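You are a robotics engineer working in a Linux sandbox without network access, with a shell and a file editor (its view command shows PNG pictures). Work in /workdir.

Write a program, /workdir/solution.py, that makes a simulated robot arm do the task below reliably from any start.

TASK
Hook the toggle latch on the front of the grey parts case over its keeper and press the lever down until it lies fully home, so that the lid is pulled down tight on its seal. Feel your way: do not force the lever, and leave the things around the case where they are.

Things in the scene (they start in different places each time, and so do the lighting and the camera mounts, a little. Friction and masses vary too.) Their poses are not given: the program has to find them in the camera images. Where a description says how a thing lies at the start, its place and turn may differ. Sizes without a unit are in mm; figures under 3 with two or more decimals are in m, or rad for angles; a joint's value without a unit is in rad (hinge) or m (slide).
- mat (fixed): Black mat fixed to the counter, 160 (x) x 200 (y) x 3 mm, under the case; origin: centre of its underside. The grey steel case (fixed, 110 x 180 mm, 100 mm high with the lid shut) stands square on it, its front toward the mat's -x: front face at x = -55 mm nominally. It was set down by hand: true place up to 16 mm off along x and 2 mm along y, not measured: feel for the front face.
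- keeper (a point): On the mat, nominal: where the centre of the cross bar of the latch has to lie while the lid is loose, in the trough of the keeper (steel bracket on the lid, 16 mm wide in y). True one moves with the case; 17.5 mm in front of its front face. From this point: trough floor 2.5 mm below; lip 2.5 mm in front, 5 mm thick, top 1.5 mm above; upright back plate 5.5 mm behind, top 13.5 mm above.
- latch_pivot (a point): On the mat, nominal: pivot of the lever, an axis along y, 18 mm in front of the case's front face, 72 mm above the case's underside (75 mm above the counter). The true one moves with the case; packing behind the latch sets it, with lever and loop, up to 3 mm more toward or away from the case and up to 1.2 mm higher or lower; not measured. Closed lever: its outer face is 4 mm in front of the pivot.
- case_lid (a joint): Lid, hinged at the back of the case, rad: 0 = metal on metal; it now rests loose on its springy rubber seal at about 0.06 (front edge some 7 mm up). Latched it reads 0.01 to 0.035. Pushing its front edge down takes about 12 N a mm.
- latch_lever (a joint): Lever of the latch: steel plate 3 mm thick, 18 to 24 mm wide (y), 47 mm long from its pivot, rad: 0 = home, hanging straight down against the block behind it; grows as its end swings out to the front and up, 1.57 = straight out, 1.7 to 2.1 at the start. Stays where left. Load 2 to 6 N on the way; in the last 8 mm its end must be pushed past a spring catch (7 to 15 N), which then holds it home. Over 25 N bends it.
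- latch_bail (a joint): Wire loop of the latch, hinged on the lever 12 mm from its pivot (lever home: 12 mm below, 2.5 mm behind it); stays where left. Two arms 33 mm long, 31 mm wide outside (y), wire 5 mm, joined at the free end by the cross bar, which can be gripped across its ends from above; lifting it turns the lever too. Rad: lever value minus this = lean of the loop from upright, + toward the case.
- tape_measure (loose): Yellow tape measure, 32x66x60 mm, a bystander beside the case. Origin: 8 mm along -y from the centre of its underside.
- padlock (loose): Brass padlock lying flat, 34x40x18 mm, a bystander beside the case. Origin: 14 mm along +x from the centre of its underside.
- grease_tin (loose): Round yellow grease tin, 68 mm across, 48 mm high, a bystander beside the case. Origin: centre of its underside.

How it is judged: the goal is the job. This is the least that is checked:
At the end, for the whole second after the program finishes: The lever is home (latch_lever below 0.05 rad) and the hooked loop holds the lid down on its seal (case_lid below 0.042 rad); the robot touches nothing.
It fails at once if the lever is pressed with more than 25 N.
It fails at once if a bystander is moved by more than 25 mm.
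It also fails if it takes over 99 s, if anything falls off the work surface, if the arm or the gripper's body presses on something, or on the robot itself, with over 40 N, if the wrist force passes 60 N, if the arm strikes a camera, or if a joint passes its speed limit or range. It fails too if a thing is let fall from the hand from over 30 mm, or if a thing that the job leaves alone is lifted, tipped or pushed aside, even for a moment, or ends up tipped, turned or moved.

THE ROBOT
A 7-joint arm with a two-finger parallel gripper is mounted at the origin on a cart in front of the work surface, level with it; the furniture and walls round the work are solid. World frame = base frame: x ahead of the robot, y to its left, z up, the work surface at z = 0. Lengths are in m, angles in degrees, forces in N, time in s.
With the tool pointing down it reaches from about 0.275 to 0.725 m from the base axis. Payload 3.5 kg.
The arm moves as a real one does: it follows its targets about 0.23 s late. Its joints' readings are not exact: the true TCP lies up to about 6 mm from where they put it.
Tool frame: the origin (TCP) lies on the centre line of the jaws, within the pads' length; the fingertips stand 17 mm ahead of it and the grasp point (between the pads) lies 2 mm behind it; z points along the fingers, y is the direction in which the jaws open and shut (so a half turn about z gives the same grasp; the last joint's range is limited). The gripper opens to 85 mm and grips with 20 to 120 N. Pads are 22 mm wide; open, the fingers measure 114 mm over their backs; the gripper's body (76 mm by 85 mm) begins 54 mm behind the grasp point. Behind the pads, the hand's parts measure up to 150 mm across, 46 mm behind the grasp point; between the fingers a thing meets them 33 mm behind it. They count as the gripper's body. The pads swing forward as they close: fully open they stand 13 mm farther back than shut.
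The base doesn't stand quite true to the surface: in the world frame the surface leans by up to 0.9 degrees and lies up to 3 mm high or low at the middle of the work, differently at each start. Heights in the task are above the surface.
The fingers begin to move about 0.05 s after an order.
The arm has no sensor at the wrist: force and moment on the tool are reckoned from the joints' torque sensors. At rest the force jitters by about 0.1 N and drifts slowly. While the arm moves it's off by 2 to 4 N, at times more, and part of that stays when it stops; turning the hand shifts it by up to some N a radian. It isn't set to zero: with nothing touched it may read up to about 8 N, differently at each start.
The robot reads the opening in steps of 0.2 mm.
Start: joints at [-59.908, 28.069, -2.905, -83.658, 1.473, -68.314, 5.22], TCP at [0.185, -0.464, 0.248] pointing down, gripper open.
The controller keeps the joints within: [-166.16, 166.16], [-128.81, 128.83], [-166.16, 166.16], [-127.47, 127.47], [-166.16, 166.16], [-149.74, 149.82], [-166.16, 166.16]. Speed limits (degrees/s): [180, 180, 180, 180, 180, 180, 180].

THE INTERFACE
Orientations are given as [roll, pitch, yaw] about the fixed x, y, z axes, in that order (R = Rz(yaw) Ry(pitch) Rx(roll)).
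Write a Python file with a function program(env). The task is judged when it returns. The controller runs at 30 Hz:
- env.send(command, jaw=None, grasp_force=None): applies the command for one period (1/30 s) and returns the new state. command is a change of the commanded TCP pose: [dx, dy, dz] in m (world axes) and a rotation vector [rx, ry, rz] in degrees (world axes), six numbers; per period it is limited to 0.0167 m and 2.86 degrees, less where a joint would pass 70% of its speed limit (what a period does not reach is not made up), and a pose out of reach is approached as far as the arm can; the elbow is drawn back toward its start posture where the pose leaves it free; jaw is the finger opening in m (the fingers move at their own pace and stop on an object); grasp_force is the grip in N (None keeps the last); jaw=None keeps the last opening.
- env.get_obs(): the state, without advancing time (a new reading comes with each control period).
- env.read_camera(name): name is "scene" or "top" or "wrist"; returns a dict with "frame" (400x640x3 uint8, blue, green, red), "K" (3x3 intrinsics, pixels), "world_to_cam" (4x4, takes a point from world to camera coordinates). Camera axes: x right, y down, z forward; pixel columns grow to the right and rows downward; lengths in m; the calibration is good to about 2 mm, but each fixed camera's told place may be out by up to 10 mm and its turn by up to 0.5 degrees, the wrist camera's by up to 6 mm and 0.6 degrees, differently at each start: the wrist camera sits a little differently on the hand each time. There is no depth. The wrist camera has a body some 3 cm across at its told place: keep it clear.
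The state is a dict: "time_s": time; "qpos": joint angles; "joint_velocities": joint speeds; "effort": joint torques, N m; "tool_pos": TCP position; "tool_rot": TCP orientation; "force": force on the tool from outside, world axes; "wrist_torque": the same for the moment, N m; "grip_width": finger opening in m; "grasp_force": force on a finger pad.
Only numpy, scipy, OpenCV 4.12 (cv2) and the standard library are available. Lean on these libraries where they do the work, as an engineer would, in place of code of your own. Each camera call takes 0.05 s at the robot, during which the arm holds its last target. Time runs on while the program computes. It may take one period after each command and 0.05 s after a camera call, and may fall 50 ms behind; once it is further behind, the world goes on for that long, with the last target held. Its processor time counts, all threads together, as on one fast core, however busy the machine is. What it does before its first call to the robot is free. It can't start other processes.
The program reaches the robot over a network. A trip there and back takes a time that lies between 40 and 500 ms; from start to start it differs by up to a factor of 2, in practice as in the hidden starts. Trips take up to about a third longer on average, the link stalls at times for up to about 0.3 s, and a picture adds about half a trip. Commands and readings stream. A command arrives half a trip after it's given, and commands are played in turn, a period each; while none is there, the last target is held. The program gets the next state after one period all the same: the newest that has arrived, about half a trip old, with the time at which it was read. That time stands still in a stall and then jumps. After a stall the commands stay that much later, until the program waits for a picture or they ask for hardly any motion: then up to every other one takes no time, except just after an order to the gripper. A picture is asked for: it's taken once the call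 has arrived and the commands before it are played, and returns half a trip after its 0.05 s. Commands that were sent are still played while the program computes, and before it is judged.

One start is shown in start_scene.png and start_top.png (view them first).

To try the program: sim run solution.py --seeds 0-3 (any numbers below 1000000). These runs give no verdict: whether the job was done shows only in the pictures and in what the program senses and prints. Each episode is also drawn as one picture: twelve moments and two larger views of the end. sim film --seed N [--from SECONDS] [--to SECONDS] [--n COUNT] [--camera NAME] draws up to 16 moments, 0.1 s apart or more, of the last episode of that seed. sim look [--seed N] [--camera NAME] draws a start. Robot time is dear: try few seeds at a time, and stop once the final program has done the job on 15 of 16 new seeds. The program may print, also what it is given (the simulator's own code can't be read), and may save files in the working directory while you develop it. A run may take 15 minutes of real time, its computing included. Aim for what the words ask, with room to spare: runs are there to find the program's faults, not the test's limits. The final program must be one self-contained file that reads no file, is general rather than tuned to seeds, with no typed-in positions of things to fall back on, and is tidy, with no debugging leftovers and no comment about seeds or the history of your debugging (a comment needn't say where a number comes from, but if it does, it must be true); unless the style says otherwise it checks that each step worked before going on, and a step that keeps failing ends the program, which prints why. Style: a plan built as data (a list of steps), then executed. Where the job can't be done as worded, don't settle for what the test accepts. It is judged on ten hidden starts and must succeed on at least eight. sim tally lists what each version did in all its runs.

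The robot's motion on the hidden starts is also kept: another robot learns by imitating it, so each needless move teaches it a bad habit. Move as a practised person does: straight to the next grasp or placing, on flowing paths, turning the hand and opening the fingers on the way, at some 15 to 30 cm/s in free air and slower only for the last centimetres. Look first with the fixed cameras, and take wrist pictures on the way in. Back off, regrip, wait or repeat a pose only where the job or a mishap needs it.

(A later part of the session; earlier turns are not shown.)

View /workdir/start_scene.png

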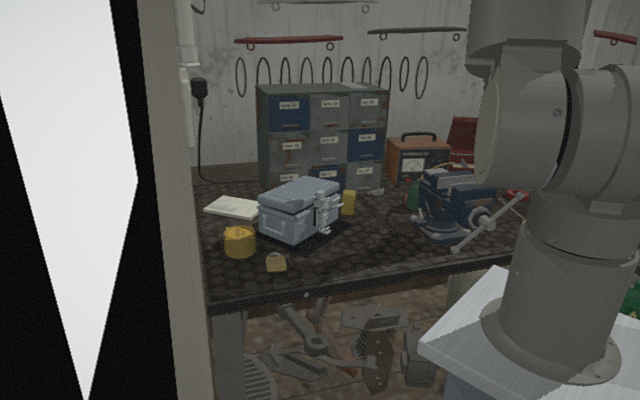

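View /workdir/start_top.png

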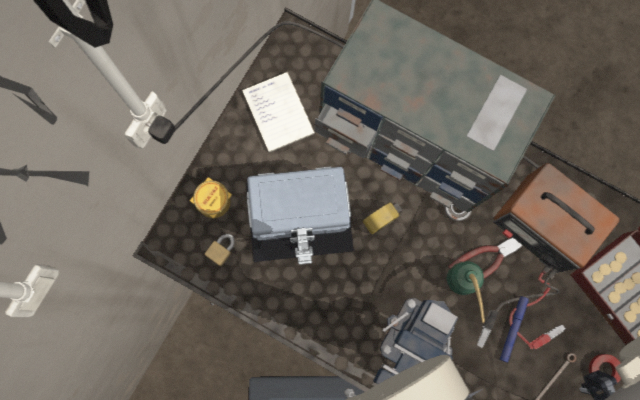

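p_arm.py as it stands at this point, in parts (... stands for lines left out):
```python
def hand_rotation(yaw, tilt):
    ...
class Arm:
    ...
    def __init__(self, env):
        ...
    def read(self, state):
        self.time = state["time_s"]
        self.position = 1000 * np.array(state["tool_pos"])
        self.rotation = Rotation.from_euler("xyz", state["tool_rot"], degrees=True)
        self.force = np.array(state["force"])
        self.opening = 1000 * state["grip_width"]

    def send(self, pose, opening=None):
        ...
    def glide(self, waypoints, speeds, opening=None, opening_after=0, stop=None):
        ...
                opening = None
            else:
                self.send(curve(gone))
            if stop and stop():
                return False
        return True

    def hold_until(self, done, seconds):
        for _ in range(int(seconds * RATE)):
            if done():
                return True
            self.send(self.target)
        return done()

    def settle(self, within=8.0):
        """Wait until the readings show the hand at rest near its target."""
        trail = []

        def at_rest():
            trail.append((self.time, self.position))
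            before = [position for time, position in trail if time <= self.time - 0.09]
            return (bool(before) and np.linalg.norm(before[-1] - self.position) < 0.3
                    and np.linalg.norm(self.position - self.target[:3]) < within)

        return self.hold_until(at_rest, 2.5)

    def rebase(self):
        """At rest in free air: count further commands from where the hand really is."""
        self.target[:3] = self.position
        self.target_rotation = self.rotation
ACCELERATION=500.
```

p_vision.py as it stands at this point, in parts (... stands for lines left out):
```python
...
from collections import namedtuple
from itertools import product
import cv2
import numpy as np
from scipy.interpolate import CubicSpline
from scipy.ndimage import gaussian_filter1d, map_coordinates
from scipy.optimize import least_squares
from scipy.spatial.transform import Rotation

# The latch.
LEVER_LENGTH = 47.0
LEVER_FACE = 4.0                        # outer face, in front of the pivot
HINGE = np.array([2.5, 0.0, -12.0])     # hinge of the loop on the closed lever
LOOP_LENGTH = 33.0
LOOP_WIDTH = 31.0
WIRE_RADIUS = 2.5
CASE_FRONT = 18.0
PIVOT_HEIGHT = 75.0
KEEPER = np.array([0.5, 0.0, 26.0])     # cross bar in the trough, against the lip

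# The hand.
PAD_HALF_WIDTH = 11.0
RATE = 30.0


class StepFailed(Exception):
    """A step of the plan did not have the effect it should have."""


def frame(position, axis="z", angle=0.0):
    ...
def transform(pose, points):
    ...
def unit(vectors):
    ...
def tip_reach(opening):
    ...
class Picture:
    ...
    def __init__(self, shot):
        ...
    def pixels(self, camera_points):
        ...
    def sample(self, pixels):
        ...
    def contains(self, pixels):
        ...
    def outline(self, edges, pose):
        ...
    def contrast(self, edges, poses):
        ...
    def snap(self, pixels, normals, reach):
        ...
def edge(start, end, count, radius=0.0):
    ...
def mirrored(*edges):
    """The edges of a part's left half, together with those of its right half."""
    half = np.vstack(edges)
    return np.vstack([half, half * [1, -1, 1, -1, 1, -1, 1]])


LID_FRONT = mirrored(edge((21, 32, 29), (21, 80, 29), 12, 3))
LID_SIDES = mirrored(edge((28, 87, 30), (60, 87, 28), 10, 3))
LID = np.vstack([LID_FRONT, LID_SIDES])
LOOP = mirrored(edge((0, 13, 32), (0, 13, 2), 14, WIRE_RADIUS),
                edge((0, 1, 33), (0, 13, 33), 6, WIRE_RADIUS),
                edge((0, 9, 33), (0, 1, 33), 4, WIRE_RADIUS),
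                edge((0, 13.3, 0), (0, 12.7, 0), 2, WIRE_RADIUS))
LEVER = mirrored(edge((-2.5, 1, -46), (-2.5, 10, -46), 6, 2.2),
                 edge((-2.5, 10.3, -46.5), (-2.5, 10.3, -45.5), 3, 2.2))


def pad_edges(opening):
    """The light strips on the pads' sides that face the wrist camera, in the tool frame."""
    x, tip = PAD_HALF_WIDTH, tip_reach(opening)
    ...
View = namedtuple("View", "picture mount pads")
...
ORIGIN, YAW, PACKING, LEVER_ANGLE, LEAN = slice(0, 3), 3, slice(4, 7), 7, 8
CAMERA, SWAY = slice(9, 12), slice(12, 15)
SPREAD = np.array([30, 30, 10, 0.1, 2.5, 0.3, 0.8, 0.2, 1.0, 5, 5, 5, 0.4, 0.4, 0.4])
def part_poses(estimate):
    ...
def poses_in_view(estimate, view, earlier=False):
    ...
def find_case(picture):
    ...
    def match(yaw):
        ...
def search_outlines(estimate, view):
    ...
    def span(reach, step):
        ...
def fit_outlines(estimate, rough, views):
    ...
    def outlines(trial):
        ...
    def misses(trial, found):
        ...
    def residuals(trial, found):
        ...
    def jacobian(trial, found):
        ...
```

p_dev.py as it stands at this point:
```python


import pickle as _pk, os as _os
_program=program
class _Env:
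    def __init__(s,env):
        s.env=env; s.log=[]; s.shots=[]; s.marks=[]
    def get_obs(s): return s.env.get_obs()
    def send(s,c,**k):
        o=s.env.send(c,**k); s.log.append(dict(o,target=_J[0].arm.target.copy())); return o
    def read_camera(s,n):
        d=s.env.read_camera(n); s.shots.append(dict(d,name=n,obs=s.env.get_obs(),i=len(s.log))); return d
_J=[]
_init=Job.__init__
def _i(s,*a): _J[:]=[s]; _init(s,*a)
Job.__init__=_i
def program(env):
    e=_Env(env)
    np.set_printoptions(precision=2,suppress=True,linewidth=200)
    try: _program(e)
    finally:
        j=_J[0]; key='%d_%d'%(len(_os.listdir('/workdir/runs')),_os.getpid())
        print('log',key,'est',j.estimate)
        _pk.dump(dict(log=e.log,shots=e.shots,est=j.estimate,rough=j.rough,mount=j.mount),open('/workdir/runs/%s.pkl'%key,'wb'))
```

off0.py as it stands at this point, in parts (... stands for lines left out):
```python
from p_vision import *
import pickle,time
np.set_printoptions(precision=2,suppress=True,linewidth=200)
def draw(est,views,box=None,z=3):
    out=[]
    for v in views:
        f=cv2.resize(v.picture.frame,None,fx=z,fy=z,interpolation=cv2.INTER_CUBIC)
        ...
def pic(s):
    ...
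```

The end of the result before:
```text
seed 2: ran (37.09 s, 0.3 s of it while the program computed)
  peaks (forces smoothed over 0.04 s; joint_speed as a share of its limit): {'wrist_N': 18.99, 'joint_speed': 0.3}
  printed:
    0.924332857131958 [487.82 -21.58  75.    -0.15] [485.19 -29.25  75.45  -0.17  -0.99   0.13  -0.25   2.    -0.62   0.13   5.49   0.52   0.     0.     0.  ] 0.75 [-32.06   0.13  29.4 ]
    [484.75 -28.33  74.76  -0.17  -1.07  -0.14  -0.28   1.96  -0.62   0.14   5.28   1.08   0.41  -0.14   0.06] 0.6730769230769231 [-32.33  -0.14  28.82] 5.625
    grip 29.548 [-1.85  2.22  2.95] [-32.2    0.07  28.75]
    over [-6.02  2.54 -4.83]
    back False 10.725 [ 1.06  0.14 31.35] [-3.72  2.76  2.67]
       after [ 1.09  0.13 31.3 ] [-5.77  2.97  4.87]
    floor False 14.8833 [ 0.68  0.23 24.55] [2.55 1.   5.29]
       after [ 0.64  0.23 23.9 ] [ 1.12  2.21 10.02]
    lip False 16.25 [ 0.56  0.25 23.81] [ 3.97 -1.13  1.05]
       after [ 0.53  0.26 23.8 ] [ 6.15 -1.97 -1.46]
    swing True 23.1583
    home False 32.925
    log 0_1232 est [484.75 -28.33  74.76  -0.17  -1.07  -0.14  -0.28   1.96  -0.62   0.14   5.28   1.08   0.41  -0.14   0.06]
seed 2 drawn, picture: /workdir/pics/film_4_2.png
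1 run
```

```bash
cd /workdir; cat > trace.py <<'E'
import sys,pickle,glob
from off0 import *
def load(n):
    d=pickle.load(open(glob.glob('runs/%s_*.pkl'%n)[0],'rb')); e=d['est']; C=np.linalg.inv(part_poses(e)[0]); L=d['log']
    d['t']=np.array([l['time_s'] for l in L]); R=Rotation.from_euler('xyz',[l['tool_rot'] for l in L],degrees=True)
    P=np.array([l['tool_pos'] for l in L])*1000; T=np.array([l['target'] for l in L]); RT=Rotation.from_euler('xyz',np.c_[np.full(len(T),np.pi),-T[:,4],T[:,3]])
    d['pos']=lambda tp:transform(C,P+R.apply(tp)); d['cmd']=lambda tp:transform(C,T[:,:3]+RT.apply(tp))
    d['F']=np.array([l['force'] for l in L])@C[:3,:3].T; d['q']=np.array([l['qpos'] for l in L]); d['w']=np.array([l['grip_width'] for l in L])*1000
    return d
if __name__=='__main__':
    d=load(sys.argv[1]); a,b,s=float(sys.argv[2]),float(sys.argv[3]),int(sys.argv[4]); tp={'G':(4,0,9),'E':(11,0,17)}[sys.argv[5]]
    np.set_printoptions(formatter={'float':'{:6.1f}'.format})
    p,c=d['pos'](tp),d['cmd'](tp)
    for i in np.where((d['t']>=a)&(d['t']<=b))[0][::s]: print('%.2f'%d['t'][i],c[i],p[i],d['F'][i],'%.1f'%d['w'][i],d['q'][i,[1,2,3,5]])
E
mv trace.py tr.py; python3 tr.py 0 5.5 18 6 G; echo; python3 tr.py 0 18 34.5 5 E; python3 -c "
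from tr import *
d=load(0);im=[s['frame'] for s in d['shots'][1:]]
cv2.imwrite('m.png',np.vstack([np.hstack(im[i:i+2]) for i in (0,2,4,6)]))"
```

View /workdir/m.png

```text
5.62 [ -31.5   -0.7   30.1] [ -31.5   -0.6   30.1] [  -1.0    0.4   -4.2] 50.0 [  32.4   -1.6 -104.1  -43.5]
5.88 [ -32.3   -0.1   28.8] [ -31.2   -0.5   30.1] [  -1.0    0.3   -3.8] 50.0 [  32.5   -1.9 -104.0  -43.5]
6.08 [ -32.3   -0.1   28.8] [ -32.5   -0.3   29.2] [  -0.7    0.7   -4.0] 50.0 [  32.6   -2.2 -104.0  -43.5]
6.28 [ -32.3   -0.1   28.8] [ -32.3   -0.2   28.9] [  -0.1    0.6   -4.4] 33.0 [  32.8   -2.6 -103.9  -43.4]
6.47 [ -32.3   -0.1   28.8] [ -32.4    0.1   28.9] [  -2.7    1.9   -0.4] 29.5 [  32.9   -2.9 -103.7  -43.4]
6.67 [ -32.3   -0.1   28.8] [ -32.3    0.1   28.8] [  -3.5    2.2   -0.3] 29.5 [  33.1   -3.3 -103.6  -43.4]
7.06 [ -32.3   -0.1   28.8] [ -32.2    0.0   28.8] [  -2.8    3.0   -1.2] 29.5 [  33.3   -3.9 -103.3  -43.5]
7.26 [ -26.5   -0.1   31.6] [ -32.2    0.0   28.8] [  -2.7    3.2   -2.1] 29.5 [  33.4   -4.0 -103.2  -43.6]
7.46 [ -19.0    0.0   34.3] [ -29.9    0.2   30.1] [  -6.1    1.4   -6.8] 29.5 [  33.6   -4.1 -102.4  -44.3]
7.66 [ -11.0    0.0   35.2] [ -23.5    0.1   32.6] [  -6.7    1.2   -9.2] 29.5 [  34.0   -4.1 -101.1  -45.3]
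7.86 [  -3.1   -0.0   34.1] [ -16.1    0.1   34.0] [  -7.3    2.6   -9.8] 29.5 [  34.5   -4.0  -99.5  -46.2]
8.06 [   1.0    0.0   33.0] [  -8.5    0.1   33.5] [  -7.3    3.6   -7.9] 29.5 [  35.3   -3.8  -98.1  -47.0]
8.26 [   1.0    0.0   33.0] [  -3.2    0.2   32.1] [  -9.3    3.4   -7.9] 29.5 [  36.0   -3.7  -97.1  -47.4]
8.46 [   1.0    0.0   33.0] [  -1.9    0.2   31.7] [  -8.6    2.2   -8.0] 29.5 [  36.2   -3.7  -96.8  -47.5]
8.66 [   1.1    0.0   33.0] [  -1.5    0.2   31.6] [  -9.2    3.6   -8.2] 29.5 [  36.2   -3.7  -96.7  -47.5]
8.86 [   1.5    0.0   33.0] [  -1.3    0.1   31.6] [  -8.8    3.8   -8.4] 29.5 [  36.3   -3.9  -96.6  -47.6]
9.06 [   1.9    0.0   33.0] [  -1.1    0.1   31.6] [  -9.1    3.9   -8.1] 29.5 [  36.4   -4.0  -96.5  -47.6]
9.26 [   2.3    0.0   33.0] [  -0.7    0.1   31.5] [  -9.1    3.4   -8.5] 29.5 [  36.4   -4.0  -96.4  -47.7]
9.46 [   2.7    0.0   33.0] [  -0.3    0.1   31.5] [  -9.3    3.2   -8.4] 29.5 [  36.5   -4.1  -96.3  -47.7]
9.66 [   3.1    0.0   33.0] [  -0.0    0.1   31.5] [  -9.6    3.2   -7.9] 29.5 [  36.6   -4.2  -96.1  -47.8]
9.86 [   3.5   -0.0   33.0] [   0.4    0.1   31.5] [  -9.6    3.3   -8.5] 29.5 [  36.7   -4.3  -96.0  -47.8]
10.06 [   3.9   -0.0   33.0] [   0.7    0.1   31.4] [  -9.8    3.2   -8.7] 29.5 [  36.7   -4.3  -95.9  -47.9]
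10.26 [   4.3    0.0   33.0] [   1.0    0.1   31.4] [ -10.2    3.1   -8.5] 29.5 [  36.8   -4.4  -95.8  -47.9]
10.46 [   4.7   -0.0   33.0] [   1.0    0.1   31.4] [ -11.5    3.3   -7.1] 29.5 [  36.8   -4.4  -95.7  -48.0]
10.66 [   5.1   -0.0   33.0] [   1.1    0.1   31.4] [ -12.8    3.7   -5.8] 29.5 [  36.9   -4.5  -95.7  -48.1]
10.86 [   5.3   -0.0   33.0] [   1.1    0.1   31.3] [ -14.2    3.8   -4.3] 29.5 [  36.9   -4.5  -95.6  -48.2]
11.06 [   5.3   -0.0   33.0] [   1.1    0.1   31.3] [ -15.0    3.7   -3.4] 29.5 [  37.0   -4.5  -95.5  -48.3]
11.26 [   5.3   -0.0   33.0] [   1.1    0.1   31.3] [ -15.1    3.7   -3.2] 29.5 [  37.0   -4.6  -95.5  -48.3]
11.65 [   5.3   -0.0   33.0] [   1.1    0.1   31.3] [ -15.2    3.6   -3.0] 29.5 [  37.0   -4.7  -95.4  -48.3]
11.85 [   3.5    0.0   32.4] [   1.1    0.1   31.3] [ -14.9    3.6   -3.4] 29.5 [  37.0   -4.7  -95.4  -48.3]
12.05 [   2.0    0.0   32.0] [   1.1    0.1   31.3] [ -13.3    2.6   -4.5] 29.5 [  37.0   -4.8  -95.4  -48.2]
12.25 [   2.0    0.0   31.7] [   1.0    0.2   31.0] [  -9.8    3.4    0.8] 29.5 [  37.0   -4.9  -95.6  -47.9]
12.45 [   2.0    0.0   31.1] [   1.0    0.2   30.9] [  -9.1    3.0    0.5] 29.5 [  37.0   -5.0  -95.7  -47.8]
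12.65 [   2.0    0.0   30.5] [   1.0    0.2   30.8] [  -9.6    2.7    0.7] 29.5 [  37.0   -5.0  -95.7  -47.8]
12.85 [   2.0    0.0   29.9] [   1.0    0.2   30.7] [ -10.4    2.5    1.1] 29.5 [  37.0   -5.0  -95.7  -47.7]
13.05 [   2.0    0.0   29.3] [   1.0    0.2   30.2] [ -10.2    2.8    0.8] 29.5 [  37.1   -5.1  -95.8  -47.6]
13.25 [   2.0    0.0   28.7] [   0.9    0.2   29.5] [ -10.6    2.6    1.1] 29.5 [  37.1   -5.1  -95.8  -47.5]
13.45 [   2.0    0.0   28.1] [   0.9    0.2   28.9] [ -10.7    2.3    0.8] 29.5 [  37.2   -5.1  -95.8  -47.5]
13.65 [   2.0    0.0   27.5] [   0.9    0.2   28.3] [ -10.2    2.9    0.5] 29.5 [  37.3   -5.1  -95.8  -47.4]
13.85 [   2.0    0.0   26.9] [   0.8    0.2   27.6] [  -9.7    2.7   -0.1] 29.5 [  37.4   -5.1  -95.8  -47.3]
14.05 [   2.0    0.0   26.3] [   0.8    0.2   27.0] [  -9.7    3.1   -0.8] 29.5 [  37.4   -5.2  -95.9  -47.2]
14.25 [   2.0    0.0   25.7] [   0.7    0.2   26.3] [  -9.3    3.2   -1.0] 29.5 [  37.5   -5.2  -95.9  -47.1]
14.45 [   2.0    0.0   25.1] [   0.7    0.2   25.7] [  -9.5    3.5   -1.2] 29.5 [  37.6   -5.2  -95.9  -47.1]
14.65 [   2.0    0.0   24.5] [   0.7    0.2   25.1] [  -9.1    3.7   -1.1] 29.5 [  37.6   -5.2  -95.9  -47.0]
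14.85 [   2.0    0.0   23.9] [   0.7    0.2   24.6] [ -10.3    4.0    1.2] 29.5 [  37.7   -5.2  -95.9  -46.9]
15.04 [   2.0    0.0   23.7] [   0.7    0.2   24.2] [ -11.5    4.6    4.4] 29.5 [  37.7   -5.2  -95.9  -46.9]
15.25 [   2.0    0.0   23.7] [   0.6    0.2   24.0] [ -12.2    4.8    6.0] 29.5 [  37.7   -5.3  -95.9  -46.8]
15.45 [   2.0    0.0   23.7] [   0.6    0.2   23.9] [ -12.1    4.9    6.4] 29.5 [  37.8   -5.3  -95.9  -46.8]
15.65 [   1.8    0.0   23.8] [   0.6    0.2   23.9] [ -12.1    5.1    6.5] 29.5 [  37.8   -5.3  -95.9  -46.8]
15.85 [   0.6    0.2   24.4] [   0.6    0.2   23.9] [ -11.8    4.8    6.1] 29.5 [  37.8   -5.3  -95.9  -46.8]
16.05 [   0.4    0.2   24.4] [   0.6    0.2   23.8] [  -8.6    4.6    7.0] 29.5 [  37.8   -5.4  -96.0  -46.7]
16.25 [   0.0    0.2   24.3] [   0.6    0.2   23.8] [  -7.1    4.4    7.2] 29.5 [  37.8   -5.4  -96.0  -46.6]
16.45 [  -0.1    0.2   24.3] [   0.5    0.2   23.8] [  -5.9    4.4    6.7] 29.5 [  37.7   -5.4  -96.1  -46.6]
16.65 [  -0.1    0.2   24.3] [   0.5    0.3   23.8] [  -5.1    4.2    5.3] 29.5 [  37.7   -5.5  -96.1  -46.5]
16.79 [  -0.1    0.2   24.3] [   0.5    0.3   23.8] [  -4.9    4.0    5.0] 29.5 [  37.7   -5.5  -96.1  -46.5]
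17.05 [   0.5    0.2   24.1] [   0.5    0.3   23.8] [  -4.8    4.0    4.5] 29.5 [  37.7   -5.5  -96.1  -46.5]
17.25 [   1.2    0.3   23.8] [   0.5    0.3   23.8] [  -4.7    4.0    4.3] 29.5 [  37.7   -5.5  -96.1  -46.5]
17.45 [   1.2    0.3   23.8] [   1.2   -0.1   23.6] [   0.4    1.1   -6.0] 39.2 [  37.8   -5.5  -96.1  -46.4]
17.64 [   1.2    0.3   23.8] [   1.3   -0.2   23.7] [   0.5    0.3   -6.1] 44.0 [  37.8   -5.5  -96.1  -46.4]
17.85 [   1.2    0.3   23.8] [   1.4    0.0   23.7] [   0.2    0.3   -5.7] 44.0 [  37.8   -5.5  -96.1  -46.4]

18.09 [   8.2    0.3   15.8] [   8.4    0.0   15.7] [   0.1    0.2   -5.6] 44.0 [  37.8   -5.5  -96.1  -46.4]
18.26 [   1.5    0.2   17.6] [   8.4    0.0   15.7] [   0.2    0.7   -5.1] 44.0 [  37.8   -5.5  -96.1  -46.4]
18.43 [ -11.7    0.0   19.9] [   6.8    0.2   16.1] [   0.4    0.3   -5.3] 44.0 [  37.6   -5.5  -96.3  -46.4]
18.59 [ -24.9   -0.0   18.9] [  -3.4    0.2   18.4] [   0.3    1.1   -6.3] 41.5 [  36.6   -5.9  -97.9  -45.9]
18.76 [ -36.0    0.0   13.0] [ -15.5    0.2   19.6] [   0.2    0.9   -6.3] 16.9 [  35.3   -6.8 -100.6  -44.1]
18.93 [ -41.7    0.0    5.3] [ -27.8    0.5   17.0] [   0.5    1.7   -4.9] 0.0 [  34.2   -7.8 -104.0  -40.8]
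18.97 [ -41.9   -0.0    4.9] [ -30.5    0.5   15.7] [  -0.4    1.8   -4.9] 0.0 [  34.0   -8.1 -104.8  -39.9]
19.26 [ -41.9   -0.0    4.9] [ -40.2    0.5    7.2] [  -0.3    1.3   -5.0] 0.0 [  33.8   -8.9 -107.9  -35.9]
19.43 [ -41.9   -0.0    4.9] [ -40.7    0.3    6.2] [   0.3    1.0   -5.3] 0.0 [  33.9   -9.0 -108.2  -35.5]
19.59 [ -41.9   -0.0    4.9] [ -41.4    0.1    5.3] [  -0.4    1.2   -5.1] 0.0 [  34.0   -9.1 -108.2  -35.4]
19.76 [ -41.9   -0.0    4.9] [ -41.9   -0.0    5.0] [   0.1    1.1   -5.1] 0.0 [  34.1   -9.2 -108.2  -35.4]
20.26 [ -42.1    0.0    3.3] [ -42.4   -0.2    4.6] [  -0.2    1.1   -5.9] 0.0 [  34.2   -9.5 -108.2  -35.4]
20.43 [ -42.3   -0.0    0.0] [ -42.2   -0.0    4.4] [  -0.4    0.7   -5.8] 0.0 [  34.2   -9.5 -108.1  -35.4]
20.59 [ -42.2   -0.0   -3.3] [ -41.3    0.3    2.3] [  -0.5    0.5   -5.6] 0.0 [  34.5   -9.5 -108.1  -35.0]
20.76 [ -41.8   -0.0   -6.3] [ -41.1    0.3   -0.8] [  -0.8    0.4   -3.4] -0.0 [  34.9   -9.5 -108.3  -34.4]
20.93 [ -41.3    0.0   -9.1] [ -40.9    0.3   -3.9] [   0.3    1.4   -2.1] -0.0 [  35.1   -9.6 -108.8  -33.3]
21.09 [ -40.6    0.0  -11.8] [ -40.5    0.3   -6.8] [   2.5    2.7   -1.8] 0.0 [  35.3   -9.8 -109.5  -31.8]
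21.25 [ -39.7    0.0  -14.6] [ -40.0    0.3   -9.4] [   2.5    2.2   -0.1] 0.0 [  35.5  -10.1 -110.3  -30.1]
21.43 [ -38.6    0.0  -17.3] [ -39.1    0.3  -12.3] [   4.2    2.6    0.5] 0.0 [  35.7  -10.4 -111.1  -28.3]
21.59 [ -37.3   -0.0  -19.9] [ -38.2    0.3  -15.0] [   3.5    1.9    1.5] 0.0 [  35.9  -10.6 -111.8  -26.6]
21.76 [ -35.8   -0.0  -22.4] [ -37.2    0.3  -17.7] [   2.6    1.6    2.6] 0.0 [  36.2  -10.8 -112.5  -24.9]
21.93 [ -34.1   -0.0  -24.8] [ -36.0    0.3  -20.3] [   2.8    0.5    2.7] 0.0 [  36.4  -11.0 -113.2  -23.2]
22.09 [ -32.3   -0.0  -27.1] [ -34.6    0.3  -22.8] [   2.9    0.4    2.1] 0.0 [  36.7  -11.2 -113.8  -21.6]
22.26 [ -30.3    0.0  -29.3] [ -32.9    0.3  -25.3] [   1.7    1.6    3.1] 0.0 [  37.0  -11.3 -114.4  -19.9]
22.43 [ -28.1    0.0  -31.3] [ -31.1    0.2  -27.5] [   1.1    0.4    2.3] 0.0 [  37.3  -11.4 -114.9  -18.3]
22.59 [ -25.8   -0.0  -33.2] [ -29.0    0.3  -29.7] [   0.4   -0.7    1.8] 0.0 [  37.6  -11.5 -115.4  -16.7]
22.76 [ -23.3    0.0  -35.0] [ -26.8    0.3  -31.7] [   0.4   -0.2    2.9] 0.0 [  38.0  -11.6 -115.9  -15.1]
22.93 [ -20.7    0.0  -36.5] [ -24.6    0.2  -33.6] [  -0.0    1.1    3.3] 0.0 [  38.3  -11.6 -116.3  -13.5]
23.09 [ -18.0    0.0  -37.8] [ -22.3    0.2  -35.3] [  -0.9    1.3    2.6] 0.0 [  38.6  -11.6 -116.8  -12.0]
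23.26 [ -17.0    0.0  -38.3] [ -20.1   -0.0  -36.9] [  -2.1    2.3    1.0] 0.0 [  38.9  -11.6 -117.2  -10.5]
23.43 [ -16.8    0.0  -38.4] [ -18.5   -0.6  -38.2] [  -2.8    1.6   -0.5] 0.0 [  39.1  -11.6 -117.5   -9.4]
23.59 [ -16.5   -0.0  -38.4] [ -17.7   -0.4  -38.5] [  -2.6   -0.2   -0.9] 0.0 [  39.2  -11.6 -117.5   -9.1]
23.76 [ -16.3   -0.0  -38.5] [ -18.3    0.1  -39.2] [  -2.4   -0.2   -3.2] 0.0 [  39.3  -11.6 -117.5   -9.1]
23.93 [ -16.0    0.0  -38.6] [ -17.4   -0.1  -39.0] [  -3.4    0.2   -3.1] 0.0 [  39.3  -11.7 -117.3   -9.1]
24.09 [ -15.8   -0.0  -38.7] [ -16.5   -0.1  -38.8] [  -3.4    0.5   -3.5] 0.0 [  39.4  -11.8 -117.2   -9.1]
24.24 [ -15.6   -0.0  -38.8] [ -16.2   -0.1  -38.8] [  -3.0    0.7   -3.8] 0.0 [  39.4  -11.8 -117.1   -9.2]
24.43 [ -15.3    0.0  -38.9] [ -15.7   -0.0  -38.8] [  -3.1   -0.0   -4.0] 0.0 [  39.5  -11.9 -116.9   -9.3]
24.59 [ -15.1    0.0  -39.0] [ -15.5   -0.0  -38.9] [  -2.8   -0.2   -4.0] 0.0 [  39.5  -12.0 -116.8   -9.3]
24.75 [ -14.9    0.0  -39.1] [ -15.3   -0.0  -38.9] [  -3.0   -0.4   -3.9] 0.0 [  39.6  -12.0 -116.7   -9.4]
24.93 [ -14.6    0.0  -39.2] [ -15.0   -0.0  -39.0] [  -2.6   -0.6   -3.7] 0.0 [  39.6  -12.1 -116.6   -9.5]
25.09 [ -14.4    0.0  -39.2] [ -14.8   -0.0  -39.1] [  -2.6   -0.6   -3.9] 0.0 [  39.7  -12.1 -116.6   -9.5]
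25.26 [ -14.2    0.0  -39.3] [ -14.5   -0.0  -39.2] [  -2.3   -0.4   -4.3] 0.0 [  39.7  -12.2 -116.5   -9.6]
25.43 [ -13.9    0.0  -39.4] [ -14.3   -0.0  -39.2] [  -2.6   -0.5   -4.4] 0.0 [  39.8  -12.2 -116.4   -9.6]
25.59 [ -13.7    0.0  -39.5] [ -14.1   -0.0  -39.3] [  -2.6   -0.7   -4.1] 0.0 [  39.8  -12.3 -116.3   -9.7]
25.76 [ -13.5   -0.0  -39.6] [ -13.8   -0.0  -39.4] [  -2.4   -0.7   -4.1] 0.0 [  39.9  -12.3 -116.2   -9.7]
25.93 [ -13.2    0.0  -39.6] [ -13.6   -0.0  -39.5] [  -2.0   -0.7   -3.9] -0.0 [  39.9  -12.3 -116.1   -9.8]
26.09 [ -13.0   -0.0  -39.7] [ -13.3   -0.0  -39.6] [  -1.8   -0.8   -3.9] -0.0 [  40.0  -12.4 -116.1   -9.8]
26.26 [ -12.7    0.0  -39.8] [ -13.1    0.0  -39.6] [  -1.8   -1.0   -3.9] -0.0 [  40.0  -12.4 -116.0   -9.8]
26.43 [ -12.5    0.0  -39.9] [ -12.9   -0.0  -39.7] [  -2.0   -1.1   -4.1] -0.0 [  40.0  -12.4 -115.9   -9.9]
26.59 [ -12.3    0.0  -39.9] [ -12.6    0.0  -39.8] [  -2.0   -1.5   -4.2] -0.0 [  40.1  -12.5 -115.9   -9.9]
26.76 [ -12.0   -0.0  -40.0] [ -12.4    0.0  -39.9] [  -2.0   -2.0   -4.1] -0.0 [  40.1  -12.5 -115.8  -10.0]
26.93 [ -11.8   -0.0  -40.1] [ -12.1    0.0  -39.9] [  -2.1   -1.9   -3.7] -0.0 [  40.2  -12.5 -115.7  -10.0]
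27.09 [ -11.5    0.0  -40.1] [ -11.9    0.0  -40.0] [  -2.2   -2.1   -3.9] -0.0 [  40.2  -12.5 -115.7  -10.0]
27.26 [ -11.3   -0.0  -40.2] [ -11.8   -0.0  -40.1] [  -3.4   -1.7   -2.0] -0.0 [  40.2  -12.6 -115.6  -10.1]
27.43 [ -11.1   -0.0  -40.2] [ -11.8   -0.0  -40.2] [  -5.2   -1.6    0.5] -0.0 [  40.2  -12.6 -115.6  -10.1]
27.59 [ -10.8   -0.0  -40.3] [ -11.5   -0.0  -40.2] [  -5.7   -1.9    0.9] -0.0 [  40.3  -12.6 -115.5  -10.2]
27.76 [ -10.6   -0.0  -40.4] [ -11.2   -0.0  -40.3] [  -5.4   -1.7    0.9] -0.0 [  40.3  -12.6 -115.4  -10.2]
27.93 [ -10.3    0.0  -40.4] [ -10.9    0.0  -40.4] [  -5.5   -2.2    0.6] -0.0 [  40.4  -12.6 -115.4  -10.2]
28.09 [ -10.1    0.0  -40.5] [ -10.6    0.0  -40.4] [  -5.2   -2.1    0.1] -0.0 [  40.4  -12.7 -115.3  -10.2]
28.26 [  -9.8   -0.0  -40.5] [ -10.3    0.1  -40.5] [  -4.9   -2.6   -0.1] -0.0 [  40.4  -12.7 -115.2  -10.3]
28.36 [  -9.6    0.0  -40.6] [ -10.1    0.1  -40.5] [  -4.7   -2.8   -0.4] -0.0 [  40.4  -12.7 -115.2  -10.3]
28.59 [  -9.4    0.0  -40.6] [  -9.7    0.1  -40.6] [  -3.9   -3.6   -1.3] -0.0 [  40.5  -12.7 -115.1  -10.3]
28.76 [  -9.1   -0.0  -40.7] [  -9.6    0.2  -40.7] [  -3.5   -3.2   -1.8] -0.0 [  40.5  -12.7 -115.1  -10.4]
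28.93 [  -8.9   -0.0  -40.7] [  -9.1    0.2  -40.7] [  -2.5   -2.5   -2.7] -0.0 [  40.5  -12.7 -115.0  -10.4]
29.09 [  -8.6   -0.0  -40.8] [  -8.9    0.2  -40.7] [  -2.2   -2.5   -3.7] -0.0 [  40.6  -12.7 -115.0  -10.4]
29.26 [  -8.4   -0.0  -40.8] [  -8.5    0.2  -40.7] [  -1.8   -2.0   -3.9] -0.0 [  40.6  -12.7 -114.9  -10.4]
29.43 [  -8.1   -0.0  -40.9] [  -8.0    0.4  -40.6] [  -1.2   -1.1   -3.7] 0.0 [  40.6  -12.7 -114.8  -10.4]
29.59 [  -7.9   -0.0  -40.9] [  -8.1    0.2  -40.8] [  -1.3   -1.1   -3.5] 0.0 [  40.6  -12.7 -114.8  -10.5]
29.76 [  -7.6   -0.0  -40.9] [  -7.9    0.1  -40.9] [  -1.5   -1.2   -3.6] 0.0 [  40.7  -12.8 -114.8  -10.5]
29.93 [  -7.4    0.0  -41.0] [  -7.7    0.0  -40.9] [  -1.5   -1.3   -3.7] 0.0 [  40.7  -12.8 -114.7  -10.5]
30.09 [  -7.1    0.0  -41.0] [  -7.5    0.0  -41.0] [  -1.6   -1.3   -3.6] 0.0 [  40.7  -12.8 -114.7  -10.6]
30.26 [  -6.9   -0.0  -41.1] [  -7.3   -0.0  -41.0] [  -1.5   -1.1   -3.6] 0.0 [  40.7  -12.8 -114.6  -10.6]
30.43 [  -6.6    0.0  -41.1] [  -7.0   -0.0  -41.1] [  -1.5   -1.0   -3.5] 0.0 [  40.8  -12.8 -114.6  -10.6]
30.59 [  -6.4   -0.0  -41.1] [  -6.8   -0.0  -41.1] [  -1.7   -1.2   -3.6] 0.0 [  40.8  -12.8 -114.5  -10.7]
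30.76 [  -6.1    0.0  -41.2] [  -6.5   -0.0  -41.1] [  -1.6   -1.0   -3.8] 0.0 [  40.8  -12.8 -114.5  -10.7]
30.93 [  -5.9   -0.0  -41.2] [  -6.3   -0.0  -41.2] [  -1.5   -1.3   -3.8] 0.0 [  40.8  -12.8 -114.4  -10.7]
31.09 [  -5.6    0.0  -41.2] [  -6.0   -0.0  -41.2] [  -1.5   -1.3   -3.8] 0.0 [  40.8  -12.8 -114.4  -10.7]
31.26 [  -5.4    0.0  -41.2] [  -5.8   -0.0  -41.2] [  -1.8   -1.2   -3.7] 0.0 [  40.9  -12.8 -114.4  -10.8]
31.43 [  -5.2   -0.0  -41.3] [  -5.8   -0.0  -41.3] [  -2.9   -0.7   -2.5] 0.0 [  40.9  -12.8 -114.3  -10.8]
31.59 [  -4.9    0.0  -41.3] [  -5.7   -0.0  -41.4] [  -4.3   -0.5   -1.2] 0.0 [  40.9  -12.8 -114.3  -10.8]
31.76 [  -4.7   -0.0  -41.3] [  -5.6   -0.1  -41.4] [  -6.2   -0.2    0.9] -0.0 [  40.9  -12.8 -114.2  -10.9]
31.93 [  -4.4    0.0  -41.3] [  -5.5   -0.1  -41.5] [  -7.5    0.3    2.7] -0.0 [  40.9  -12.8 -114.2  -10.9]
32.09 [  -4.2    0.0  -41.3] [  -5.4   -0.1  -41.5] [  -8.4    0.2    2.5] -0.0 [  41.0  -12.8 -114.2  -10.9]
32.26 [  -3.9   -0.0  -41.4] [  -5.4   -0.1  -41.6] [  -9.0    0.6    3.6] -0.0 [  41.0  -12.8 -114.1  -11.0]
32.42 [  -3.7    0.0  -41.4] [  -5.3   -0.1  -41.7] [ -10.1    0.4    5.2] -0.0 [  41.0  -12.8 -114.1  -11.0]
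32.59 [  -3.4    0.0  -41.4] [  -5.3   -0.1  -41.8] [ -10.5    0.1    4.5] -0.0 [  41.0  -12.8 -114.1  -11.1]
32.76 [  -3.2    0.0  -41.4] [  -5.3   -0.1  -41.8] [ -11.6    0.2    6.2] -0.0 [  41.0  -12.8 -114.0  -11.1]
32.92 [  -2.9   -0.0  -41.4] [  -5.2   -0.1  -41.9] [ -12.6    0.4    7.9] -0.0 [  41.0  -12.8 -114.0  -11.1]
33.09 [  -2.9    0.0  -41.4] [  -5.2   -0.2  -41.9] [ -13.7    1.2    9.0] -0.0 [  41.0  -12.8 -114.0  -11.2]
33.26 [  -5.6   -0.0  -41.2] [  -5.1   -0.1  -41.9] [ -14.5    1.0   10.1] -0.0 [  41.1  -12.8 -114.0  -11.2]
33.42 [ -20.4   -0.1  -39.6] [  -5.1   -0.2  -42.0] [ -12.6    1.0    5.9] -0.0 [  41.1  -12.8 -114.0  -11.2]
33.59 [ -34.3   -0.2  -34.7] [  -9.9   -1.3  -41.2] [  -0.3   -0.4   -3.5] 0.0 [  40.6  -12.8 -115.2  -10.0]
33.76 [ -42.8   -0.2  -25.1] [ -25.6   -0.4  -38.3] [  -0.2   -0.2   -4.4] 0.0 [  39.3  -13.0 -117.4   -9.4]
33.92 [ -46.9   -0.2  -11.5] [ -36.7   -0.0  -31.0] [   0.6   -0.3   -6.5] 0.0 [  38.0  -14.0 -118.0  -11.2]
34.09 [ -47.7   -0.1    5.1] [ -45.5   -0.4  -21.0] [   0.5    1.0   -6.4] 0.0 [  36.8  -15.4 -116.8  -16.0]
34.26 [ -46.3   -0.1   23.7] [ -48.4    0.3   -6.9] [  -0.3   -0.2   -7.3] 0.0 [  35.7  -16.6 -113.8  -23.0]
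34.42 [ -44.4   -0.0   40.2] [ -48.8    1.8    9.8] [   0.1    1.0   -6.0] 0.0 [  34.8  -16.9 -109.5  -31.5]
```

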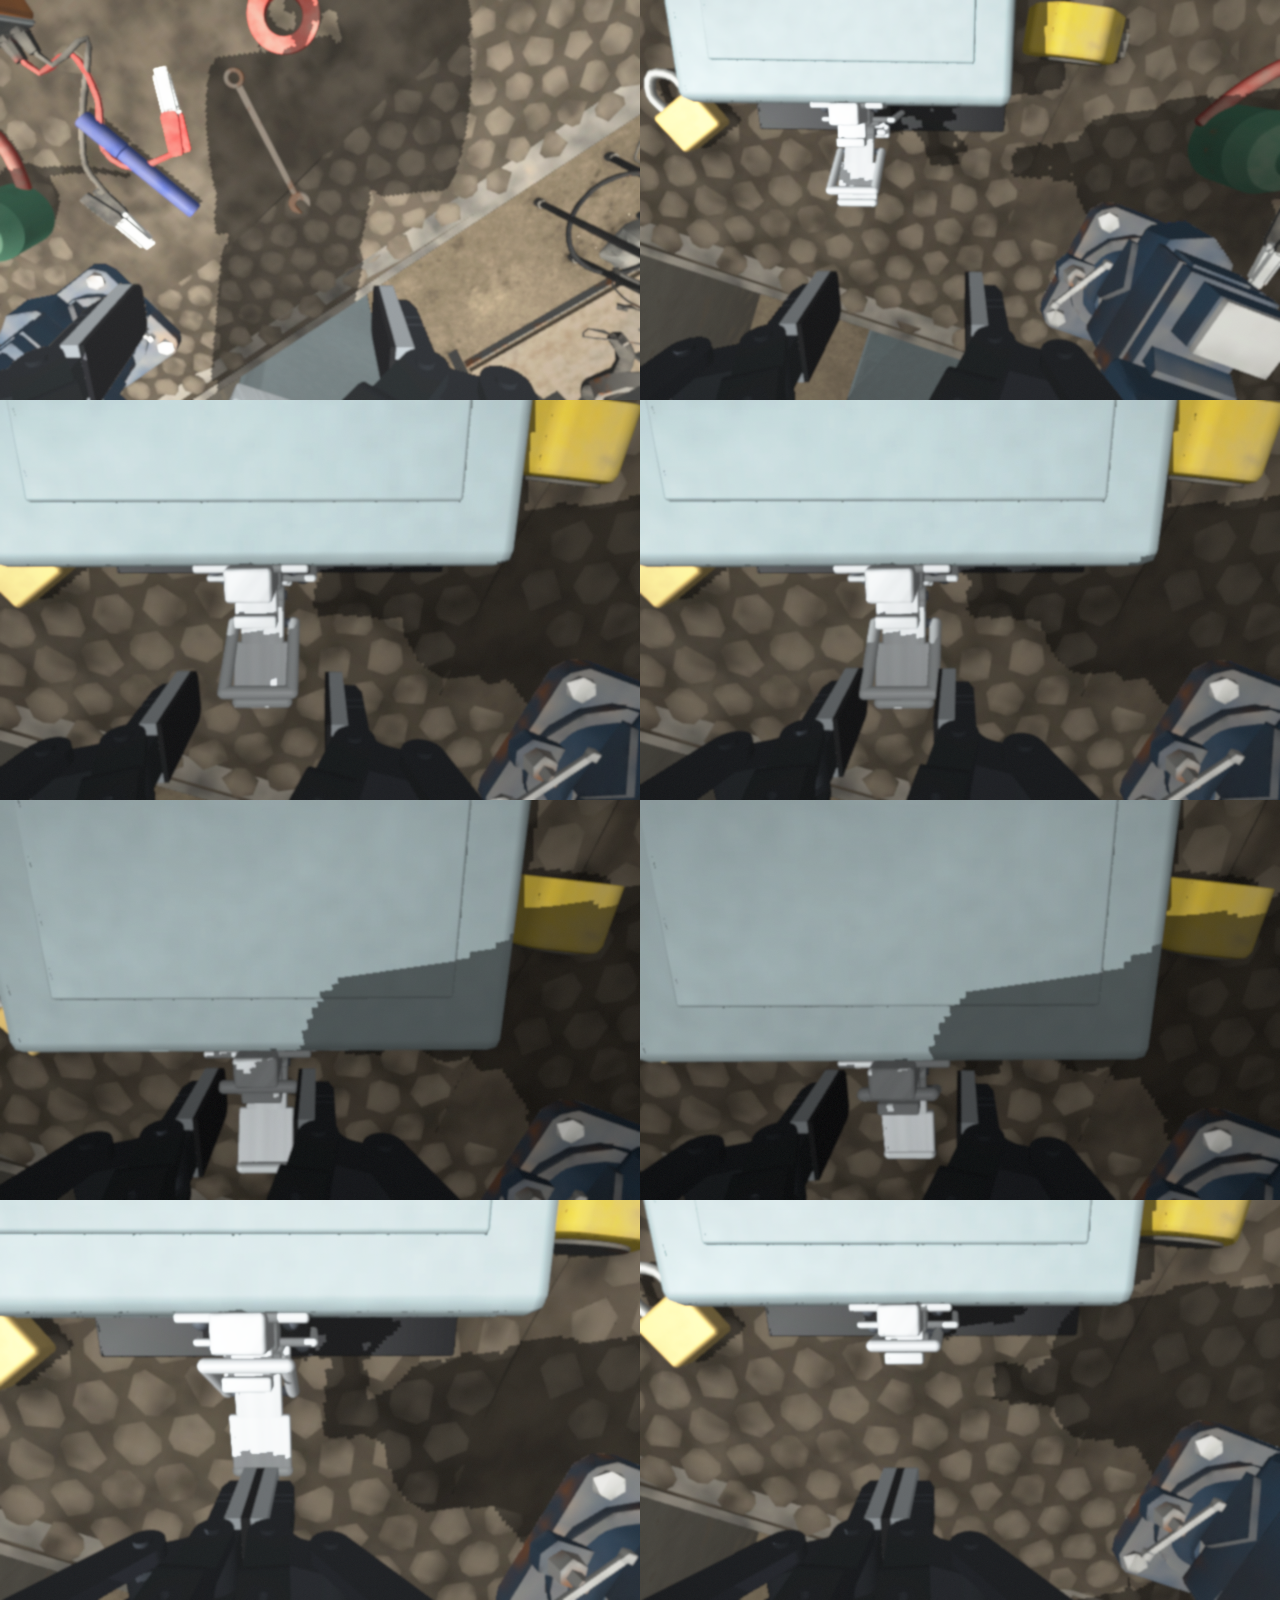

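```bash
cd /workdir; python3 - <<'E'
v=open('p_vision.py').read(); a=open('p_arm.py').read().replace('ACCELERATION=500.\n','')
v=v.replace('''KEEPER = np.array([0.5, 0.0, 26.0])     # cross bar in the trough, against the lip
''','''KEEPER = np.array([0.5, 0.0, 25.0])     # cross bar in the trough, against the lip
TROUGH_PLAY = 3.0                       # from there to the back plate
''').replace('''RATE = 30.0
''','''GRIP_POINT = np.array([3.5, 0.0, 11.5])             # tool frame: where the pads hold the loop
PUSH_POINT = np.array([PAD_HALF_WIDTH, 0.0, 17.0])  # tool frame: leading edge of the shut fingertips
SWIVEL = 2.6            # the gripped loop turns between the pads about this far below its bar
DRAG = 2.3              # the arm's give under the pads' friction on the turning loop
PUSH_RADIUS = 42.0      # from the pivot to where the fingertips press the lever
PUSH_TILT = np.radians(16)   # keeps the gripper's body clear of the keeper
WIDE, LOOSE, PINCHED, SHUT = 50.0, 42.0, 20.0, 0.0  # finger openings
FORCE_LIMIT = 21.0
ACCELERATION = 500.0
RATE = 30.0
TRIES = 3
''')
job='''

# ---------------------------------------------------------------- the job

class Job:
    """The steps of the job and what they have found out so far."""

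    def __init__(self, env):
        self.env = env
        self.arm = Arm(env)
        hand = frame(self.arm.position)
        hand[:3, :3] = self.arm.rotation.as_matrix()
        self.mount = Picture(env.read_camera("wrist")).from_world @ hand
        self.rough = self.estimate = None
        self.views = []
        self.free_force = self.arm.force

    @property
    def case(self):
        return part_poses(self.estimate)[0]

    def pose(self, point, tool_point=(0, 0, 0), tilt=0.0):
        """The hand pose that puts a point of the tool on a point of the case frame."""
        yaw = self.estimate[YAW]
        return np.r_[transform(self.case, point) - hand_rotation(yaw, tilt).apply(tool_point), yaw, tilt]

    def where(self, tool_point):
        """Where the newest reading puts a point of the tool, in the case frame."""
        return transform(np.linalg.inv(self.case), self.arm.position + self.arm.rotation.apply(tool_point))

    def load(self):
        """The force on the tool since it was last free, in the case frame."""
        return (self.arm.force - self.free_force) @ self.case[:3, :3]

    def overloaded(self):
        return np.linalg.norm(self.load()) > FORCE_LIMIT

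    def loop_hold(self):
        """The point of the loop to be gripped, in the case frame."""
        case, _, loop = part_poses(self.estimate)
        return transform(np.linalg.inv(case) @ loop, (0, 0, LOOP_LENGTH - SWIVEL))

    def on_lever(self, angle):
        """The point of the lever to be pressed, in the case frame."""
        return transform(frame(self.estimate[PACKING], "y", angle), (-LEVER_FACE, 0, -PUSH_RADIUS))

    def look(self):
        self.arm.hold(0.35)
        picture = Picture(self.env.read_camera("wrist"))
        self.arm.read(self.env.get_obs())
        return View(picture, self.mount, pad_edges(self.arm.opening))

    def measure(self, guess, views):
        estimate, share = fit_outlines(guess, self.rough, views)
        if share < 0.4 or np.any(abs(estimate - self.rough) > 4 * SPREAD):
            raise StepFailed(f"the latch's outline does not fit the wrist picture ({share:.0%} found)")
        self.estimate, self.views = estimate, views
        if not self.arm.settle():
            raise StepFailed("the hand did not come to rest where it was sent")
        self.arm.rebase()
        self.free_force = self.arm.force

    def locate_case(self):
        score, rough = find_case(Picture(self.env.read_camera("top")))
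        if score < 0.65:
            raise StepFailed(f"nothing in the top picture looks like the case (match {score:.2f})")
        self.rough = self.estimate = rough

    def survey_latch(self):
        goal = self.pose((-52, -45, 125))
        over_clutter = (self.arm.target + goal) / 2
        over_clutter[2] = max(over_clutter[2], self.arm.target[2])
        self.arm.glide([over_clutter, goal], 290, opening=WIDE)
        view = self.look()
        self.measure(search_outlines(self.rough, view), [view])

    def straddle_loop(self):
        hold = self.loop_hold()
        path = [self.pose(hold + (0, -2, 28), GRIP_POINT), self.pose(hold, GRIP_POINT)]
        if not self.arm.glide(path, [200, 90], stop=self.overloaded):
            raise StepFailed("the fingers met something on the way down")
        self.measure(self.estimate, self.views + [self.look()])

    def grip_loop(self):
        self.arm.glide([self.pose(self.loop_hold(), GRIP_POINT)], 40)
        self.arm.send(self.arm.target, PINCHED)
        gripped = self.arm.hold(2.0, until=lambda: self.arm.squeeze > 10)
        if not gripped or not self.holds_loop():
            raise StepFailed(f"the fingers closed to {self.arm.opening:.1f} mm, not on the loop")

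    def holds_loop(self):
        return abs(self.arm.opening - LOOP_WIDTH) < 3.5

    def hook_loop(self):
        """Carry the bar over the lip to the back plate and slide it down that into the trough."""
        seat = KEEPER + (TROUGH_PLAY, 0, 0) - SWIVEL * np.array([np.sin(0.45), 0, np.cos(0.45)])
        start, crest = self.loop_hold(), seat + (-9, 0, 10.5)
        rise = (start + crest) / 2 + (-1, 0, 3)
        points = [rise, crest, seat + (DRAG - 0.7, 0, 8), seat + (DRAG, 0, 4.5), seat + (DRAG - 1, 0, -0.5)]
        path = [self.pose(point, GRIP_POINT) for point in points]
        if not self.arm.glide(path, [60, 60, 35, 15, 20], stop=self.overloaded):
            raise StepFailed("the loop caught on something")
        self.arm.settle()
        miss = self.where(GRIP_POINT) - seat
        if not self.holds_loop():
            raise StepFailed("the loop slipped out of the fingers")
        if miss[0] < -TROUGH_PLAY - 0.5 or miss[2] > 1.5:
            raise StepFailed(f"the bar stopped {-miss[0]:.1f} mm before and {miss[2]:.1f} mm above its seat")

    def release_loop(self):
        self.arm.send(self.arm.target, LOOSE)
        if not self.arm.hold(2.0, until=lambda: self.arm.opening > LOOP_WIDTH + 1):
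            raise StepFailed("the fingers did not open")

    def swing_lever(self):
        """Draw back from the loop, shut the fingers and take the lever down to just before its catch."""
        angles = np.linspace(1.8, 0.22, 9)
        tilts = PUSH_TILT * np.linspace(0.1, 1, len(angles))
        path = [self.pose((-12, 0, 21), PUSH_POINT), self.pose((-29, 0, 20), PUSH_POINT, tilts[0] / 2)]
        path += [self.pose(self.on_lever(angle), PUSH_POINT, tilt) for angle, tilt in zip(angles, tilts)]
        speeds = [150, 150, 80] + [50] * (len(angles) - 2) + [25]
        if not self.arm.glide(path, speeds, opening=SHUT, opening_after=2, stop=self.overloaded):
            raise StepFailed("the lever resists too much on its way down")

    def press_home(self):
        """Push through the catch until the block behind the lever is felt.

        The arm is a spring, so limiting how far the target leads the newest reading limits
        the force, however late the readings are. The push rises a little because the loaded
        arm gives downward.
        """
        catch_lead, block_lead, past_catch, felt = 5.0, 1.8, 3.0, 3.0
        home = self.on_lever(0.0)[0]
        step = self.case[:3, :3] @ (1, 0, 0.1)
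        sent = home + (self.arm.target - self.pose((home, 0, 0), PUSH_POINT, PUSH_TILT))[:3] @ self.case[:3, 0]
        least_push = np.inf
        while sent < home + 5:
            reached, push = self.where(PUSH_POINT)[0], -self.load()[0]
            if self.overloaded():
                raise StepFailed(f"the lever resists too much, {home - reached:.1f} mm from home")
            if reached > home - past_catch:
                least_push = min(least_push, push)
                if push > least_push + felt:
                    return
            allowed = min(reached + catch_lead, max(home, reached + block_lead))
            advance = np.clip((allowed - sent) / 0.15, 0.6, 15) / RATE
            self.arm.send(self.arm.target + np.r_[advance * step, 0, 0])
            sent += advance
        raise StepFailed("the block behind the lever was not felt")

    def withdraw(self):
        self.arm.glide([self.pose(self.on_lever(0.0) + (-30, 0, 30), PUSH_POINT, PUSH_TILT / 2)], 150)

    def inspect(self):
        """With the lever home, the bar must be seen behind the keeper's lip."""
        view = self.look()
        leans = np.arange(-1.5, 0.3, 0.01)
        trials = np.tile(self.estimate, (len(leans), 1))
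        trials[:, LEVER_ANGLE], trials[:, LEAN] = 0.0, leans
        scores = view.picture.contrast(BAR_ENDS, poses_in_view(trials, view)[2])
        self.estimate = trials[scores.argmax()]
        if scores.max() < 0.3 or abs(self.loop_hold()[0] - KEEPER[0] - TROUGH_PLAY / 2) > 4:
            raise StepFailed("the bar is not seen in the keeper")

    def let_go(self):
        """Open the fingers and lift them clear of the latch."""
        self.arm.send(self.arm.target, WIDE)
        self.arm.hold(0.3)
        self.arm.glide([self.arm.target + (0, 0, 40, 0, 0)], 150)

    def ease_off(self):
        """Take the fingertips back off the lever, along its arc."""
        point = self.where(PUSH_POINT)
        away = unit(np.cross((0, 1, 0), point - self.estimate[PACKING]))
        self.arm.glide([self.pose(point + 8 * away, PUSH_POINT, self.arm.target[4])], 100)
        self.arm.settle()
        self.free_force = self.arm.force


# After a failure, undo is run and the plan resumes at the step named by resume, if there is one.
Step = namedtuple("Step", "name do undo resume")

PLAN = [
    Step("locate the case", Job.locate_case, None, "locate the case"),
    Step("survey the latch", Job.survey_latch, None, "survey the latch"),
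    Step("straddle the loop", Job.straddle_loop, Job.let_go, "survey the latch"),
    Step("grip the loop", Job.grip_loop, Job.let_go, "survey the latch"),
    Step("hook the loop", Job.hook_loop, Job.let_go, "survey the latch"),
    Step("release the loop", Job.release_loop, None, "release the loop"),
    Step("swing the lever down", Job.swing_lever, Job.ease_off, None),
    Step("press the lever home", Job.press_home, Job.ease_off, "press the lever home"),
    Step("withdraw", Job.withdraw, None, None),
    Step("inspect the latch", Job.inspect, None, "inspect the latch"),
]


def program(env):
    job = Job(env)
    names = [step.name for step in PLAN]
    failures = dict.fromkeys(names, 0)
    index = 0
    while index < len(PLAN):
        step = PLAN[index]
        try:
            step.do(job)
            index += 1
        except StepFailed as failure:
            failures[step.name] += 1
            print(f"Could not {step.name}: {failure}.")
            if step.undo:
                step.undo(job)
            if step.resume is None or failures[step.name] == TRIES:
                print("Giving up.")
                return
            index = names.index(step.resume)
    print("Latched: the lever was felt to reach its block and the bar is seen in the keeper.")
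'''
a=a.replace('''    def hold_until(self, done, seconds):
        for _ in range(int(seconds * RATE)):
            if done():
                return True
            self.send(self.target)
        return done()
''','''    def hold(self, seconds, until=lambda: False):
        """Keep the target for a time; returns True as soon as until() does."""
        for _ in range(int(seconds * RATE)):
            if until():
                return True
            self.send(self.target)
        return False
''').replace('self.hold_until(at_rest, 2.5)','self.hold(2.5, until=at_rest)').replace('''state["grip_width"]
''','''state["grip_width"]
        self.squeeze = state["grasp_force"]
''')
v=v.replace('''LEVER = mirrored(''','''BAR_ENDS = mirrored(edge((0, 9.5, 33), (0, 13, 33), 3, WIRE_RADIUS),
                    edge((-0.5, 13, 33), (0.5, 13, 33), 3, WIRE_RADIUS),
                    edge((0, 13, 33), (0, 11, 33), 2, WIRE_RADIUS))
LEVER = mirrored(''').replace('LEVER_LENGTH = 47.0\n','')
open('solution.py','w').write(v+a+job)
d=open('p_dev.py').read().replace('def program(env):\n    e=_Env(env)\n','''_P=list(PLAN)
def program(env):
    e=_Env(env)
    def wrap(st):
        def do(j):
            i=len(e.log)
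            try: st.do(j)
            finally: e.marks.append(dict(name=st.name,i0=i,i1=len(e.log),t=j.arm.time,est=None if j.estimate is None else j.estimate.copy(),f0=j.free_force.copy()))
        return st._replace(do=do)
    PLAN[:]=[wrap(s) for s in _P]
''').replace("log=e.log,","log=e.log,marks=e.marks,").replace(",'est',j.estimate","")
open('p_dev.py','w').write(d)
E
sed -i 's/from p_vision/from solution/' off0.py; sed -i "s/'G':(4,0,9)/'G':GRIP_POINT/" tr.py
cat > rep.py <<'E'
from tr import *
def plot(series,xr,yr,W=420,H=300,title=''):
    im=np.full((H,W,3),255,np.uint8)
    f=lambda x,y:np.c_[(np.array(x)-xr[0])/(xr[1]-xr[0])*W,H-(np.array(y)-yr[0])/(yr[1]-yr[0])*H].astype(np.int32)
    for y in np.arange(np.ceil(yr[0]/5)*5,yr[1],5): cv2.polylines(im,[f(xr,[y,y])],0,(150,)*3 if y==0 else (225,)*3)
    for x in np.arange(np.ceil(xr[0]/5)*5,xr[1],5): cv2.polylines(im,[f([x,x],yr)],0,(150,)*3 if x==0 else (225,)*3)
    for x,y,c in series: cv2.polylines(im,[f(x,y)],0,c,1,cv2.LINE_AA)
    cv2.putText(im,title,(4,14),0,.45,(0,0,0)); return im
rows=[]
for n in sys.argv[1:]:
    d=load(n); M={m['name'].split()[0]:m for m in d['marks']}; e=M['straddle']['est'] if 'straddle' in M else d['est']; C=part_poses(e)[0]
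    print('run',n,'t',' '.join('%s %.1f'%(m['name'][:4],m['t']) for m in d['marks'])); print('  v1',M['survey']['est'][:12]); print('  v2',e)
    if 'press' not in M: continue
    F=d['F']-M['straddle']['f0']@C[:3,:3]; A=np.linalg.norm(F,axis=1); sl=lambda a,b=None,x=0:slice(M[a]['i0'],M[b or a]['i1']+x)
    g=d['pos'](GRIP_POINT); gc=d['cmd'](GRIP_POINT); p=d['pos'](PUSH_POINT)-e[PACKING]+(4,0,0); i=M['hook']['i1']-1; s=sl('press','withdraw',8)
    print('  seat',g[i],'F',F[i],'w %.1f'%d['w'][i],'peak hook %.1f swing %.1f press %.1f'%(A[sl('hook')].max(),A[sl('swing')][12:].max(),A[s].max()),'stop',p[M['press']['i1']-1],'q4 %.1f q3 %.1f'%(d['q'][:,3].min(),d['q'][:,2].min()))
    h=sl('hook'); a=sl('grip','inspect')
    rows.append(np.hstack([plot([(g[h,0],g[h,2],(0,0,255)),(gc[h,0],gc[h,2],(255,0,0))],(-46,10),(5,45),title='%s hook xz'%n),
      plot([(d['t'][a],F[a,0],(0,0,255)),(d['t'][a],F[a,1],(0,160,0)),(d['t'][a],F[a,2],(255,0,0))],(d['t'][a][0],d['t'][-1]),(-20,20),title='F(t)'),
      plot([(p[s,0],-F[s,0],(0,0,255)),(p[s,0],F[s,2],(255,0,0))],(-15,4),(-5,25),title='push vs x-home'),d['shots'][-1]['frame'][:300,100:440]]))
if rows: cv2.imwrite('m.png',np.vstack(rows))
E
cat solution.py p_dev.py > dev.py; sim run dev.py --seeds 0,1,4,5; ls runs
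```

```text
seed 0: ran (13.41 s, 0.37 s of it while the program computed)
  peaks (forces smoothed over 0.04 s; joint_speed as a share of its limit): {'wrist_N': 10.21, 'joint_speed': 0.21}
  printed:
    Latched: the lever was felt to reach its block and the bar is seen in the keeper.
    log 1_1319
seed 1: ran (18.71 s, 0.78 s of it while the program computed)
  peaks (forces smoothed over 0.04 s; joint_speed as a share of its limit): {'wrist_N': 9.4, 'joint_speed': 0.21}
  printed:
    Could not straddle the loop: the latch's outline does not fit the wrist picture (34% found).
    Could not survey the latch: the latch's outline does not fit the wrist picture (29% found).
    Latched: the lever was felt to reach its block and the bar is seen in the keeper.
    log 4_1320
seed 4: ran (13.87 s, 0.37 s of it while the program computed)
  peaks (forces smoothed over 0.04 s; joint_speed as a share of its limit): {'wrist_N': 11.66, 'joint_speed': 0.2}
  printed:
    Latched: the lever was felt to reach its block and the bar is seen in the keeper.
    log 3_1321
seed 5: ran (14.02 s, 0.36 s of it while the program computed)
  peaks (forces smoothed over 0.04 s; joint_speed as a share of its limit): {'wrist_N': 9.89, 'joint_speed': 0.21}
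  printed:
    Latched: the lever was felt to reach its block and the bar is seen in the keeper.
    log 2_1322
seed 0 drawn, picture: /workdir/pics/film_8_0.png
seed 1 drawn, picture: /workdir/pics/film_8_1.png
seed 4 drawn, picture: /workdir/pics/film_8_4.png
seed 5 drawn, picture: /workdir/pics/film_8_5.png
4 run
0_1232.pkl
1_1319.pkl
2_1322.pkl
3_1321.pkl
4_1320.pkl
```

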